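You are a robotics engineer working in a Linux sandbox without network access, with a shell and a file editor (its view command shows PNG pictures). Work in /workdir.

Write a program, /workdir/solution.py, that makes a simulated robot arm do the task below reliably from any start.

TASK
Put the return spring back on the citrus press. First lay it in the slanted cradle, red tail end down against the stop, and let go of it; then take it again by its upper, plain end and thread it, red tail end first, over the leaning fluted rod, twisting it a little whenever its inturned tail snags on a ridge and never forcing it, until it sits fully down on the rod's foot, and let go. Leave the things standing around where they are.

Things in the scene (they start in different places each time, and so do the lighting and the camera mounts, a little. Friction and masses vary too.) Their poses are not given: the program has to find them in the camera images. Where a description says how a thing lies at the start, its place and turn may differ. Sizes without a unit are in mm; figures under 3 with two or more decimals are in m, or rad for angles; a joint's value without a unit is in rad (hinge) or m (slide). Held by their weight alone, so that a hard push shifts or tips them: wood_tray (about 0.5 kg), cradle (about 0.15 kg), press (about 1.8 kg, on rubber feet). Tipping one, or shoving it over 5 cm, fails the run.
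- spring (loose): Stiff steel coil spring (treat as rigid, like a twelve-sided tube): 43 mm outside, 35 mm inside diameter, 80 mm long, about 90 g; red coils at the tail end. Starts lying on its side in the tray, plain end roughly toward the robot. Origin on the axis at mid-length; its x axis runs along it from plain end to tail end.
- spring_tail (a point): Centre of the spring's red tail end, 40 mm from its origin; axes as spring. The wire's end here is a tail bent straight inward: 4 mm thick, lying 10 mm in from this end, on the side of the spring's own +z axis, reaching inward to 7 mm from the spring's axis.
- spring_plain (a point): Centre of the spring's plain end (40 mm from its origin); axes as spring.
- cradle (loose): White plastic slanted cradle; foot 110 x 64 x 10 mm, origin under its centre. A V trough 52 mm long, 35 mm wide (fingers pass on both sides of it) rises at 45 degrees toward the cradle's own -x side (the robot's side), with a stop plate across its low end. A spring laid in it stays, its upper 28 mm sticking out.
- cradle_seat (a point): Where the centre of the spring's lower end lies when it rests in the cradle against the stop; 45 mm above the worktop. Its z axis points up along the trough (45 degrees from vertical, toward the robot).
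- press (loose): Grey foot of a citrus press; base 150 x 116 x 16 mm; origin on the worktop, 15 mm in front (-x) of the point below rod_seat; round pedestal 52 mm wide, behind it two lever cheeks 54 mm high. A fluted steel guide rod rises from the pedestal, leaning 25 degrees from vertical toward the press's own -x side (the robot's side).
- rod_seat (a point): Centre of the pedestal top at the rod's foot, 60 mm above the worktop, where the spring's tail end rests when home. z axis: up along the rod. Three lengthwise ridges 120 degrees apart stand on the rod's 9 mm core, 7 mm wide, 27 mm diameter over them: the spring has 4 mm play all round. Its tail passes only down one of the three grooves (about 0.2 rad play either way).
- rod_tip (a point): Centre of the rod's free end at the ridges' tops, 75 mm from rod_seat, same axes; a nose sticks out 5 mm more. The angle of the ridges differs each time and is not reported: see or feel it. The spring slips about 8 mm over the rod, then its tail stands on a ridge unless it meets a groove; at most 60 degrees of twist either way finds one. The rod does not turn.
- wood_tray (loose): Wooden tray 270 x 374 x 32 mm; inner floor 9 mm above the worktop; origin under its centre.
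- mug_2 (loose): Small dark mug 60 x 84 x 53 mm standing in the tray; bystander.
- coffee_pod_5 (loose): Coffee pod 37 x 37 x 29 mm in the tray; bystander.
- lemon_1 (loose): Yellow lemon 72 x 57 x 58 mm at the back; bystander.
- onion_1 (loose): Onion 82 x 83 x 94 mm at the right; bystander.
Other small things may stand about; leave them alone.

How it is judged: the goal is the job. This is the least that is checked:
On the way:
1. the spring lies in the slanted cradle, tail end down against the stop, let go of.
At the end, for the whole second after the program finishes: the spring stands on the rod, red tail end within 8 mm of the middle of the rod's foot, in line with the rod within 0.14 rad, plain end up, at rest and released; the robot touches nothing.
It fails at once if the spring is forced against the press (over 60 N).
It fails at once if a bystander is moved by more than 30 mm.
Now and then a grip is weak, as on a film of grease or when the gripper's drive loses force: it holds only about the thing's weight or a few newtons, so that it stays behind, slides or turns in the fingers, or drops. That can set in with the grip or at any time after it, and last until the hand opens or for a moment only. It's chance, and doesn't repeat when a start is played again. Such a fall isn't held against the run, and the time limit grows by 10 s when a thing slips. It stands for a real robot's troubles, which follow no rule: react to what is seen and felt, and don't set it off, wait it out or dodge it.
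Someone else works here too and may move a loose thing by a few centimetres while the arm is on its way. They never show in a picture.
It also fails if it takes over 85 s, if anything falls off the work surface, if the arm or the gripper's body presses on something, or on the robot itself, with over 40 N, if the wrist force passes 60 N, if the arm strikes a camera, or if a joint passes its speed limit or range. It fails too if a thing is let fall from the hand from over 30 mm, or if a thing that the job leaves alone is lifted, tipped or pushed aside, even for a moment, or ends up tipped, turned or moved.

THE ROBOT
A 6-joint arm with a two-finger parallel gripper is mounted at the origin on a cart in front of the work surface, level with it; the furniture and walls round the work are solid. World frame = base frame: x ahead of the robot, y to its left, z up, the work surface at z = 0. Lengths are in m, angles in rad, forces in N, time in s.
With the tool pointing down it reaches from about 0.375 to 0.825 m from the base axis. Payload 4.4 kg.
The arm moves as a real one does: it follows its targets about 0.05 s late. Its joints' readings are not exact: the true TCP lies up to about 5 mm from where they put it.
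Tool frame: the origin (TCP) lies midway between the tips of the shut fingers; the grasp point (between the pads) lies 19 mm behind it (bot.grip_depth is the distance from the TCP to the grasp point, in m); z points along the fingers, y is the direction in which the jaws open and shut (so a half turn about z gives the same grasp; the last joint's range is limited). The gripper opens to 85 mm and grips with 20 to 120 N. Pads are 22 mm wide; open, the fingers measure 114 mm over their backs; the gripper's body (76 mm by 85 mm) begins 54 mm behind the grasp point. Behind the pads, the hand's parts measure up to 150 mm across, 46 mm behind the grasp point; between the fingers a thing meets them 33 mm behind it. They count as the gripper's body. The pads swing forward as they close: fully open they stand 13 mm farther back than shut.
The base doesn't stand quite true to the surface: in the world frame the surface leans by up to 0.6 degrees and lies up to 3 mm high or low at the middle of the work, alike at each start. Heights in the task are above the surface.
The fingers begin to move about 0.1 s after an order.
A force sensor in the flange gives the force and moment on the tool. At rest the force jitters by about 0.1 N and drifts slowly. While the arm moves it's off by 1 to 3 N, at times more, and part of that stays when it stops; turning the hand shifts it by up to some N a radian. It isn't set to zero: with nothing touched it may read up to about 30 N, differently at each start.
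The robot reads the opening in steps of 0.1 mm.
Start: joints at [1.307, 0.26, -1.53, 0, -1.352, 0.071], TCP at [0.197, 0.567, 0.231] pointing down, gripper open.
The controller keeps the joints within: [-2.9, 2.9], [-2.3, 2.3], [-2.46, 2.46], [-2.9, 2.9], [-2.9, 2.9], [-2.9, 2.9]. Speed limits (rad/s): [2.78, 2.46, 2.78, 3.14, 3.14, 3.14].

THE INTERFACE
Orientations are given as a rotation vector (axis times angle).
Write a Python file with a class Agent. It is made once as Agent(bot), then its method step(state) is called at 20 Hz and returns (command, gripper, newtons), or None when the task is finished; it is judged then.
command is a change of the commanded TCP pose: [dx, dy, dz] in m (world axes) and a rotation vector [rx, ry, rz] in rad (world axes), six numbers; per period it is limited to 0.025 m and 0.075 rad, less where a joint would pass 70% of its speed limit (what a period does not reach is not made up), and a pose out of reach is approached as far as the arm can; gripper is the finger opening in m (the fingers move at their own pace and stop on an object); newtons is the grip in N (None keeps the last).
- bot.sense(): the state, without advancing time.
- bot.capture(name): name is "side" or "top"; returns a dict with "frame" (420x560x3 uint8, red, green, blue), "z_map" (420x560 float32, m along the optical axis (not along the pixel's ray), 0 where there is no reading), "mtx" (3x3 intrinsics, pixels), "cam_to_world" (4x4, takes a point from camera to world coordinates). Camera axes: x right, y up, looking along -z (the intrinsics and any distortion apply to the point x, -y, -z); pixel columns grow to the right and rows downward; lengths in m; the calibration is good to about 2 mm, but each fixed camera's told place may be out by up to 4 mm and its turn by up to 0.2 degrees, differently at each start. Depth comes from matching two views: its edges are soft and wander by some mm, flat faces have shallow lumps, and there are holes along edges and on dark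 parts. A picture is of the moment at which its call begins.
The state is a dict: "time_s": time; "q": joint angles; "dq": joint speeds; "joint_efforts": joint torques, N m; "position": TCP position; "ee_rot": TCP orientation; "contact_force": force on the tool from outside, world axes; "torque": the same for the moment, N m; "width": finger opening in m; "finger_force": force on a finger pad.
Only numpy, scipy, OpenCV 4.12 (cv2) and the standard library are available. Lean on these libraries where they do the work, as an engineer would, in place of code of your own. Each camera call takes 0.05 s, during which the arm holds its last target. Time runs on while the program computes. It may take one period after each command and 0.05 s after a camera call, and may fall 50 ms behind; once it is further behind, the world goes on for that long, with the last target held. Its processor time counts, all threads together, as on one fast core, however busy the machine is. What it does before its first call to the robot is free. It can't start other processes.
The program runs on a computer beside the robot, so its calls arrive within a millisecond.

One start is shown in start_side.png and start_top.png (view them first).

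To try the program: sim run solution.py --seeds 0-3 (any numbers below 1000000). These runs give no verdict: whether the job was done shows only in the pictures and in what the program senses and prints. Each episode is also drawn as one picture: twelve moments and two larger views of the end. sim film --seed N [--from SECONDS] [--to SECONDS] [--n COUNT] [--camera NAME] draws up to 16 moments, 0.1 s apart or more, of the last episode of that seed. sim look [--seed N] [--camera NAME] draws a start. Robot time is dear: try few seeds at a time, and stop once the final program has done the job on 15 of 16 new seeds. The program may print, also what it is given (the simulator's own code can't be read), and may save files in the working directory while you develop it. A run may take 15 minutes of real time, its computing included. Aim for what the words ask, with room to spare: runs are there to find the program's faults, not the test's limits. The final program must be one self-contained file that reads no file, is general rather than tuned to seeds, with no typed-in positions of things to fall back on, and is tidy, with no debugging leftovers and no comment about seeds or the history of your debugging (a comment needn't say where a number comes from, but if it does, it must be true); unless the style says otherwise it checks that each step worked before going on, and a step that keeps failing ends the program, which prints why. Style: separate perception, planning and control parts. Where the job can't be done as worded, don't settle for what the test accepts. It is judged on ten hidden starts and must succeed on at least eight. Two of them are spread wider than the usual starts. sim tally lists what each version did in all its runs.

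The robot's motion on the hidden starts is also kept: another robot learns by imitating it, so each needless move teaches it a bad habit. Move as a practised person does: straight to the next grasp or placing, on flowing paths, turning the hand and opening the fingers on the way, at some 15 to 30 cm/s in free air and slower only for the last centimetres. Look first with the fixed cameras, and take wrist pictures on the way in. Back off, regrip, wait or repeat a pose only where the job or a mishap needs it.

View /workdir/start_side.png

View /workdir/start_top.png

```bash
cd /workdir; ls -la; sim --help; sim run --help; sim film --help; sim look --help; python3 -c "import sys;print(sys.version)"; nproc; pip list 2>/dev/null
```

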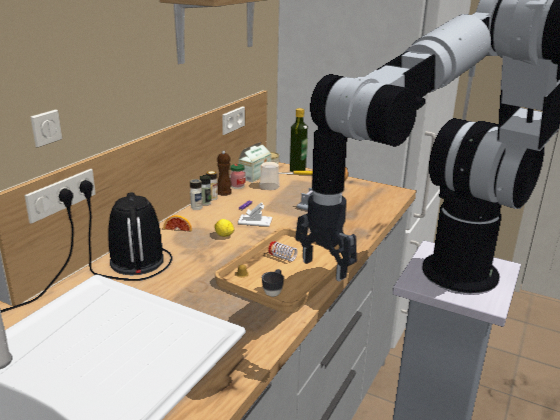

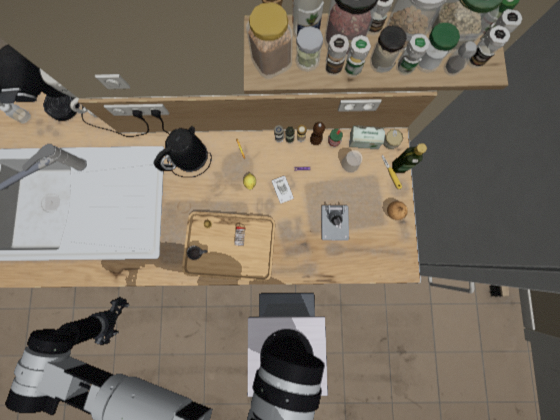

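```text
total 716
drwxr-xr-x  3 agent agent   4096 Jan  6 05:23 .
drwxr-xr-x 23 root  root    4096 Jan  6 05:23 ..
drwxr-xr-x  2 agent agent   4096 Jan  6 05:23 pics
-rw-r--r--  1 agent agent 377440 Jan  1  1970 start_side.png
-rw-r--r--  1 agent agent 337782 Jan  1  1970 start_top.png
usage: sim [-h] {run,look,film,tally} ...

positional arguments:
  {run,look,film,tally}

options:
  -h, --help            show this help message and exit
usage: sim run [-h] [--seeds SEEDS] [--film] program

positional arguments:
  program

options:
  -h, --help     show this help message and exit
  --seeds SEEDS
  --film
usage: sim film [-h] [--seed SEED] [--from START] [--to STOP] [--n N]
                [--camera CAMERA]

options:
  -h, --help       show this help message and exit
  --seed SEED
  --from START
  --to STOP
  --n N
  --camera CAMERA
usage: sim look [-h] [--seed SEED] [--camera CAMERA]

options:
  -h, --help       show this help message and exit
  --seed SEED
  --camera CAMERA
3.13.15 (main, Aug  5 2026, 12:25:43) [GCC 15.3.0]
4
```

```bash
cd /workdir; mkdir -p dev data; cat > dev/cap.py <<'E'
import numpy as np, pickle, os, time
class Agent:
    def __init__(s,bot):
        s.bot=bot
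        st=bot.sense(); print(st, bot.grip_depth, [a for a in dir(bot) if not a.startswith('_')])
        d={'st':st}
        for n in ('top','side'):
            d[n]=[bot.capture(n) for i in range(4)]
            print(n,d[n][0]['mtx'],d[n][0]['cam_to_world'],d[n][0].keys())
        k=len([f for f in os.listdir('/workdir/data') if f.startswith('s')])
        pickle.dump(d,open(f'/workdir/data/s{k}.pkl','wb'))
    def step(s,st): return None
E
sim run dev/cap.py --seeds 0-7; ls data pics; python3 -c "import matplotlib" ; python3 -c "import scipy,cv2,numpy;print(scipy.__version__,numpy.__version__)"
```

```text
seed 0: ran (1.7 s)
  peaks (forces smoothed over 0.04 s; joint_speed as a share of its limit): {'wrist_N': 0.03, 'joint_speed': 0.0}
  printed:
    {'time_s': 0.0, 'q': array([ 1.30718979e+00,  2.60507257e-01, -1.53043176e+00,  7.87608763e-05,
           -1.35169765e+00,  7.12795244e-02]), 'dq': array([ 6.61186758e-04, -4.74797246e-04, -7.60713209e-04, -1.07446361e-03,
           -1.71217856e-03, -3.92135479e-05]), 'joint_efforts': array([ 2.28291016e-01, -7.33302143e+01,  3.59189178e+01, -1.29756361e+00,
           -3.64012617e-02,  3.64556880e-03]), 'position': array([0.19705804, 0.56638269, 0.23072906]), 'ee_rot': array([ 2.56003350e+00,  1.81989911e+00, -1.34217237e-03]), 'contact_force': array([  4.58251833,   8.58180221, -14.3601144 ]), 'torque': array([ 0.21547797, -0.27287916, -0.0928453 ]), 'finger_force': 0.0, 'width': 0.08540400000000001} 0.0187 ['MotionError', 'capture', 'grip_depth', 'sense']
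    top [[340.28766391   0.         280.42022616]
     [  0.         340.28766391 198.99226761]
     [  0.           0.           1.        ]] [[ 4.01577585e-03  9.83635697e-01 -1.80124094e-01  3.74472857e-01]
     [-9.99991001e-01  3.70372423e-03 -2.06870911e-03  2.65132774e-02]
     [-1.36772615e-03  1.80130781e-01  9.83641719e-01  1.44024689e+00]
     [ 0.00000000e+00  0.00000000e+00  0.00000000e+00  1.00000000e+00]] dict_keys(['frame', 'z_map', 'mtx', 'cam_to_world'])
    side [[554.54317587   0.         275.12568472]
     [  0.         554.54317587 202.40989616]
     [  0.           0.           1.        ]] [[-0.89059737  0.16948021 -0.42203409 -0.17770273]
     [-0.4543583  -0.37211281  0.80937667  1.4933079 ]
     [-0.01987096  0.91258343  0.40840743  0.85299716]
     [ 0.          0.          0.          1.        ]] dict_keys(['frame', 'z_map', 'mtx', 'cam_to_world'])
seed 1: ran (1.7 s)
  peaks (forces smoothed over 0.04 s; joint_speed as a share of its limit): {'wrist_N': 0.03, 'joint_speed': 0.0}
  printed:
    {'time_s': 0.0, 'q': array([ 1.30719932e+00,  2.60515997e-01, -1.53044506e+00,  6.92688237e-05,
           -1.35169496e+00,  7.13047477e-02]), 'dq': array([-0.0003276 ,  0.00022223, -0.00054982, -0.00053888,  0.0010393 ,
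            0.0012084 ]), 'joint_efforts': array([ 2.30276904e-01, -7.33422229e+01,  3.59234503e+01, -1.29620361e+00,
           -2.62816176e-02,  8.51045170e-03]), 'position': array([0.19705429, 0.56637767, 0.23071775]), 'ee_rot': array([ 2.56003003e+00,  1.81987040e+00, -1.35634111e-03]), 'contact_force': array([ 1.21559011, -8.34227337, -3.70729339]), 'torque': array([-0.07977186,  0.03895197, -0.09228229]), 'finger_force': 0.0, 'width': 0.08540400000000001} 0.0187 ['MotionError', 'capture', 'grip_depth', 'sense']
    top [[340.28766391   0.         280.42022616]
     [  0.         340.28766391 198.99226761]
     [  0.           0.           1.        ]] [[-1.91819507e-02  9.87479700e-01 -1.56575523e-01  3.76733162e-01]
     [-9.99815642e-01 -1.88110200e-02  3.85062696e-03  1.50787401e-02]
     [ 8.57070669e-04  1.56620519e-01  9.87658483e-01  1.43731597e+00]
     [ 0.00000000e+00  0.00000000e+00  0.00000000e+00  1.00000000e+00]] dict_keys(['frame', 'z_map', 'mtx', 'cam_to_world'])
    side [[554.54317587   0.         275.12568472]
     [  0.         554.54317587 202.40989616]
     [  0.           0.           1.        ]] [[-0.89585615  0.17718071 -0.40749079 -0.1602593 ]
     [-0.44415903 -0.3835418   0.80970269  1.49842035]
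     [-0.01282605  0.90636785  0.4222947   0.87604204]
     [ 0.          0.          0.          1.        ]] dict_keys(['frame', 'z_map', 'mtx', 'cam_to_world'])
seed 2: ran (1.7 s)
  peaks (forces smoothed over 0.04 s; joint_speed as a share of its limit): {'wrist_N': 0.03, 'joint_speed': 0.0}
  printed:
    {'time_s': 0.0, 'q': array([ 1.30721216e+00,  2.60516323e-01, -1.53043893e+00,  7.78716175e-05,
           -1.35170533e+00,  7.13123981e-02]), 'dq': array([-5.05906259e-04, -6.70507908e-04,  1.58046088e-03,  3.65304724e-05,
            3.46464470e-04, -1.09059915e-03]), 'joint_efforts': array([ 2.28323914e-01, -7.33502953e+01,  3.59185600e+01, -1.29774617e+00,
           -3.55703032e-02, -6.61415983e-03]), 'position': array([0.19704379, 0.56638002, 0.2307201 ]), 'ee_rot': array([ 2.56002991e+00,  1.81987670e+00, -1.37025483e-03]), 'contact_force': array([ -0.34464176,  -3.04656224, -12.36630605]), 'torque': array([ 0.10332798,  0.17159992, -0.04314123]), 'finger_force': 0.0, 'width': 0.08540400000000001} 0.0187 ['MotionError', 'capture', 'grip_depth', 'sense']
    top [[340.28766391   0.         280.42022616]
     [  0.         340.28766391 198.99226761]
     [  0.           0.           1.        ]] [[-0.02870227  0.98416815 -0.17489779  0.36115575]
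     [-0.99952559 -0.03021294 -0.00598041  0.00840999]
     [-0.01116991  0.17464317  0.98456843  1.46386931]
     [ 0.          0.          0.          1.        ]] dict_keys(['frame', 'z_map', 'mtx', 'cam_to_world'])
    side [[554.54317587   0.         275.12568472]
     [  0.         554.54317587 202.40989616]
     [  0.           0.           1.        ]] [[-0.88817374  0.16895792 -0.42731794 -0.1557145 ]
     [-0.45867023 -0.38210257  0.80225884  1.49215555]
     [-0.0277313   0.90854326  0.41686943  0.87076801]
     [ 0.          0.          0.          1.        ]] dict_keys(['frame', 'z_map', 'mtx', 'cam_to_world'])
seed 3: ran (1.7 s)
  peaks (forces smoothed over 0.04 s; joint_speed as a share of its limit): {'wrist_N': 0.03, 'joint_speed': 0.0}
  printed:
    {'time_s': 0.0, 'q': array([ 1.30720291e+00,  2.60514607e-01, -1.53044845e+00,  7.67879175e-05,
           -1.35168213e+00,  7.12997231e-02]), 'dq': array([-0.00074138,  0.00068459,  0.00082767,  0.00032116, -0.0008024 ,
           -0.00075482]), 'joint_efforts': array([ 2.20659194e-01, -7.33638576e+01,  3.59164968e+01, -1.28747209e+00,
           -3.12488657e-02, -1.33080401e-03]), 'position': array([0.19705048, 0.56638209, 0.23071641]), 'ee_rot': array([ 2.56003391e+00,  1.81988659e+00, -1.35054670e-03]), 'contact_force': array([4.09960424, 0.0980559 , 0.60657325]), 'torque': array([-0.00543342, -0.05345684, -0.01995729]), 'finger_force': 0.0, 'width': 0.08540400000000001} 0.0187 ['MotionError', 'capture', 'grip_depth', 'sense']
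    top [[340.28766391   0.         280.42022616]
     [  0.         340.28766391 198.99226761]
     [  0.           0.           1.        ]] [[-0.01240355  0.98647201 -0.16345988  0.37665552]
     [-0.9998781  -0.01378649 -0.00732872  0.0078769 ]
     [-0.00948311  0.16334905  0.98652276  1.45926203]
     [ 0.          0.          0.          1.        ]] dict_keys(['frame', 'z_map', 'mtx', 'cam_to_world'])
    side [[554.54317587   0.         275.12568472]
     [  0.         554.54317587 202.40989616]
     [  0.           0.           1.        ]] [[-0.87541705  0.21978992 -0.43050828 -0.17809477]
     [-0.48289576 -0.35829132  0.79902379  1.48881978]
     [ 0.02136999  0.90736967  0.41978995  0.86702173]
     [ 0.          0.          0.          1.        ]] dict_keys(['frame', 'z_map', 'mtx', 'cam_to_world'])
seed 4: ran (1.7 s)
  peaks (forces smoothed over 0.04 s; joint_speed as a share of its limit): {'wrist_N': 0.03, 'joint_speed': 0.0}
  printed:
    {'time_s': 0.0, 'q': array([ 1.30720157e+00,  2.60516398e-01, -1.53044162e+00,  8.44342407e-05,
           -1.35169297e+00,  7.12990730e-02]), 'dq': array([-0.0002101 ,  0.00030876,  0.00026448, -0.00111761, -0.00117989,
            0.00030091]), 'joint_efforts': array([ 2.26726838e-01, -7.33574007e+01,  3.59164558e+01, -1.29411456e+00,
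           -4.37601814e-02, -5.02885116e-03]), 'position': array([0.19704834, 0.56638156, 0.23071829]), 'ee_rot': array([ 2.56003774e+00,  1.81988478e+00, -1.36503686e-03]), 'contact_force': array([-10.33288867,  -0.96841708,  -3.06565161]), 'torque': array([ 0.0068776 ,  0.32014087, -0.10193207]), 'finger_force': 0.0, 'width': 0.08540400000000001} 0.0187 ['MotionError', 'capture', 'grip_depth', 'sense']
    top [[340.28766391   0.         280.42022616]
     [  0.         340.28766391 198.99226761]
     [  0.           0.           1.        ]] [[-3.12365242e-02  9.82859307e-01 -1.81691667e-01  3.78522224e-01]
     [-9.99511872e-01 -3.08151372e-02  5.14240638e-03  1.35854060e-02]
     [-5.44591658e-04  1.81763609e-01  9.83342104e-01  1.43478862e+00]
     [ 0.00000000e+00  0.00000000e+00  0.00000000e+00  1.00000000e+00]] dict_keys(['frame', 'z_map', 'mtx', 'cam_to_world'])
    side [[554.54317587   0.         275.12568472]
     [  0.         554.54317587 202.40989616]
     [  0.           0.           1.        ]] [[-0.88055206  0.20953899 -0.4251135  -0.17115153]
     [-0.47359295 -0.35422735  0.80637008  1.50037749]
     [ 0.01837914  0.91138159  0.4111518   0.87651639]
     [ 0.          0.          0.          1.        ]] dict_keys(['frame', 'z_map', 'mtx', 'cam_to_world'])
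seed 5: ran (1.7 s)
  peaks (forces smoothed over 0.04 s; joint_speed as a share of its limit): {'wrist_N': 0.03, 'joint_speed': 0.0}
  printed:
    {'time_s': 0.0, 'q': array([ 1.30720363e+00,  2.60506287e-01, -1.53044410e+00,  6.22456755e-05,
           -1.35169116e+00,  7.12870909e-02]), 'dq': array([ 3.34707585e-04,  1.47921552e-03, -2.59081333e-05, -1.75556956e-03,
           -7.92488043e-05, -6.16952329e-05]), 'joint_efforts': array([ 2.27632670e-01, -7.33741849e+01,  3.59072833e+01, -1.28989368e+00,
           -4.62180708e-02,  4.24596494e-03]), 'position': array([0.19705506, 0.56638082, 0.23072448]), 'ee_rot': array([ 2.56001185e+00,  1.81990274e+00, -1.33196394e-03]), 'contact_force': array([  1.86986653, -10.0597388 ,  -2.00095022]), 'torque': array([-0.60911219, -0.19889531,  0.41571071]), 'finger_force': 0.0, 'width': 0.08540400000000001} 0.0187 ['MotionError', 'capture', 'grip_depth', 'sense']
    top [[340.28766391   0.         280.42022616]
     [  0.         340.28766391 198.99226761]
     [  0.           0.           1.        ]] [[-1.82842404e-02  9.82270010e-01 -1.86577902e-01  3.52206925e-01]
     [-9.99827335e-01 -1.85815887e-02  1.55141583e-04  1.40211358e-02]
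     [-3.31452292e-03  1.86548523e-01  9.82440157e-01  1.46411619e+00]
     [ 0.00000000e+00  0.00000000e+00  0.00000000e+00  1.00000000e+00]] dict_keys(['frame', 'z_map', 'mtx', 'cam_to_world'])
    side [[554.54317587   0.         275.12568472]
     [  0.         554.54317587 202.40989616]
     [  0.           0.           1.        ]] [[-0.89372794  0.16893632 -0.41558499 -0.14814816]
     [-0.44790592 -0.38788867  0.80555736  1.48848003]
     [-0.02511282  0.9060921   0.42233452  0.86081842]
     [ 0.          0.          0.          1.        ]] dict_keys(['frame', 'z_map', 'mtx', 'cam_to_world'])
seed 6: ran (1.7 s)
  peaks (forces smoothed over 0.04 s; joint_speed as a share of its limit): {'wrist_N': 0.03, 'joint_speed': 0.0}
  printed:
    {'time_s': 0.0, 'q': array([ 1.30718893e+00,  2.60504720e-01, -1.53044444e+00,  7.26968858e-05,
           -1.35170850e+00,  7.13107522e-02]), 'dq': array([-0.00082681,  0.00120296,  0.00077653, -0.00123051, -0.00097801,
            0.00040759]), 'joint_efforts': array([ 2.23879181e-01, -7.33583673e+01,  3.59179540e+01, -1.28553261e+00,
           -2.68060120e-02,  4.07744137e-03]), 'position': array([0.1970581 , 0.56637265, 0.2307246 ]), 'ee_rot': array([ 2.56004687e+00,  1.81984934e+00, -1.36168711e-03]), 'contact_force': array([-4.3864555 , 11.49189831,  1.26058927]), 'torque': array([0.30203238, 0.09392003, 0.09555963]), 'finger_force': 0.0, 'width': 0.08540400000000001} 0.0187 ['MotionError', 'capture', 'grip_depth', 'sense']
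    top [[340.28766391   0.         280.42022616]
     [  0.         340.28766391 198.99226761]
     [  0.           0.           1.        ]] [[ 0.02285114  0.98491372 -0.17153072  0.36087335]
     [-0.99972407  0.02157804 -0.00928303 -0.00519968]
     [-0.00544168  0.17169552  0.98513504  1.46354225]
     [ 0.          0.          0.          1.        ]] dict_keys(['frame', 'z_map', 'mtx', 'cam_to_world'])
    side [[554.54317587   0.         275.12568472]
     [  0.         554.54317587 202.40989616]
     [  0.           0.           1.        ]] [[-0.88320339  0.19615371 -0.42599941 -0.17411592]
     [-0.46896742 -0.37832589  0.79808463  1.48628481]
     [-0.00461935  0.9046509   0.42612841  0.8756282 ]
     [ 0.          0.          0.          1.        ]] dict_keys(['frame', 'z_map', 'mtx', 'cam_to_world'])
seed 7: ran (1.7 s)
  peaks (forces smoothed over 0.04 s; joint_speed as a share of its limit): {'wrist_N': 0.03, 'joint_speed': 0.0}
  printed:
    {'time_s': 0.0, 'q': array([ 1.30719243e+00,  2.60516723e-01, -1.53044648e+00,  5.85836143e-05,
           -1.35169289e+00,  7.12901790e-02]), 'dq': array([-6.24008355e-04,  2.41829295e-05,  7.46738426e-04, -3.50596572e-04,
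            6.65695513e-04, -8.65729649e-04]), 'joint_efforts': array([ 2.26489048e-01, -7.33480423e+01,  3.59105314e+01, -1.27679910e+00,
           -4.25873254e-02, -1.27530921e-02]), 'position': array([0.19706191, 0.56637546, 0.23071727]), 'ee_rot': array([ 2.56001434e+00,  1.81987851e+00, -1.34602550e-03]), 'contact_force': array([ 2.42932066, -8.05749514,  0.86535986]), 'torque': array([-0.16181405, -0.05606197, -0.0016183 ]), 'finger_force': 0.0, 'width': 0.08540400000000001} 0.0187 ['MotionError', 'capture', 'grip_depth', 'sense']
    top [[340.28766391   0.         280.42022616]
     [  0.         340.28766391 198.99226761]
     [  0.           0.           1.        ]] [[-0.01653739  0.98657696 -0.16245742  0.37856958]
     [-0.9996622  -0.01305622  0.02247261  0.02507564]
     [ 0.02004988  0.16277418  0.98645961  1.43356373]
     [ 0.          0.          0.          1.        ]] dict_keys(['frame', 'z_map', 'mtx', 'cam_to_world'])
    side [[554.54317587   0.         275.12568472]
     [  0.         554.54317587 202.40989616]
     [  0.           0.           1.        ]] [[-0.87901186  0.20570841 -0.43014206 -0.17538819]
     [-0.47656191 -0.35054738  0.80622905  1.47320451]
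     [ 0.01506292  0.91367422  0.4061681   0.8459664 ]
     [ 0.          0.          0.          1.        ]] dict_keys(['frame', 'z_map', 'mtx', 'cam_to_world'])
8 run
data:
s0.pkl
s1.pkl
s2.pkl
s3.pkl
s4.pkl
s5.pkl
s6.pkl
s7.pkl

pics:
1.16.1 2.3.5
Traceback (most recent call last):
  File "<string>", line 1, in <module>
    import matplotlib
ModuleNotFoundError: No module named 'matplotlib'
```

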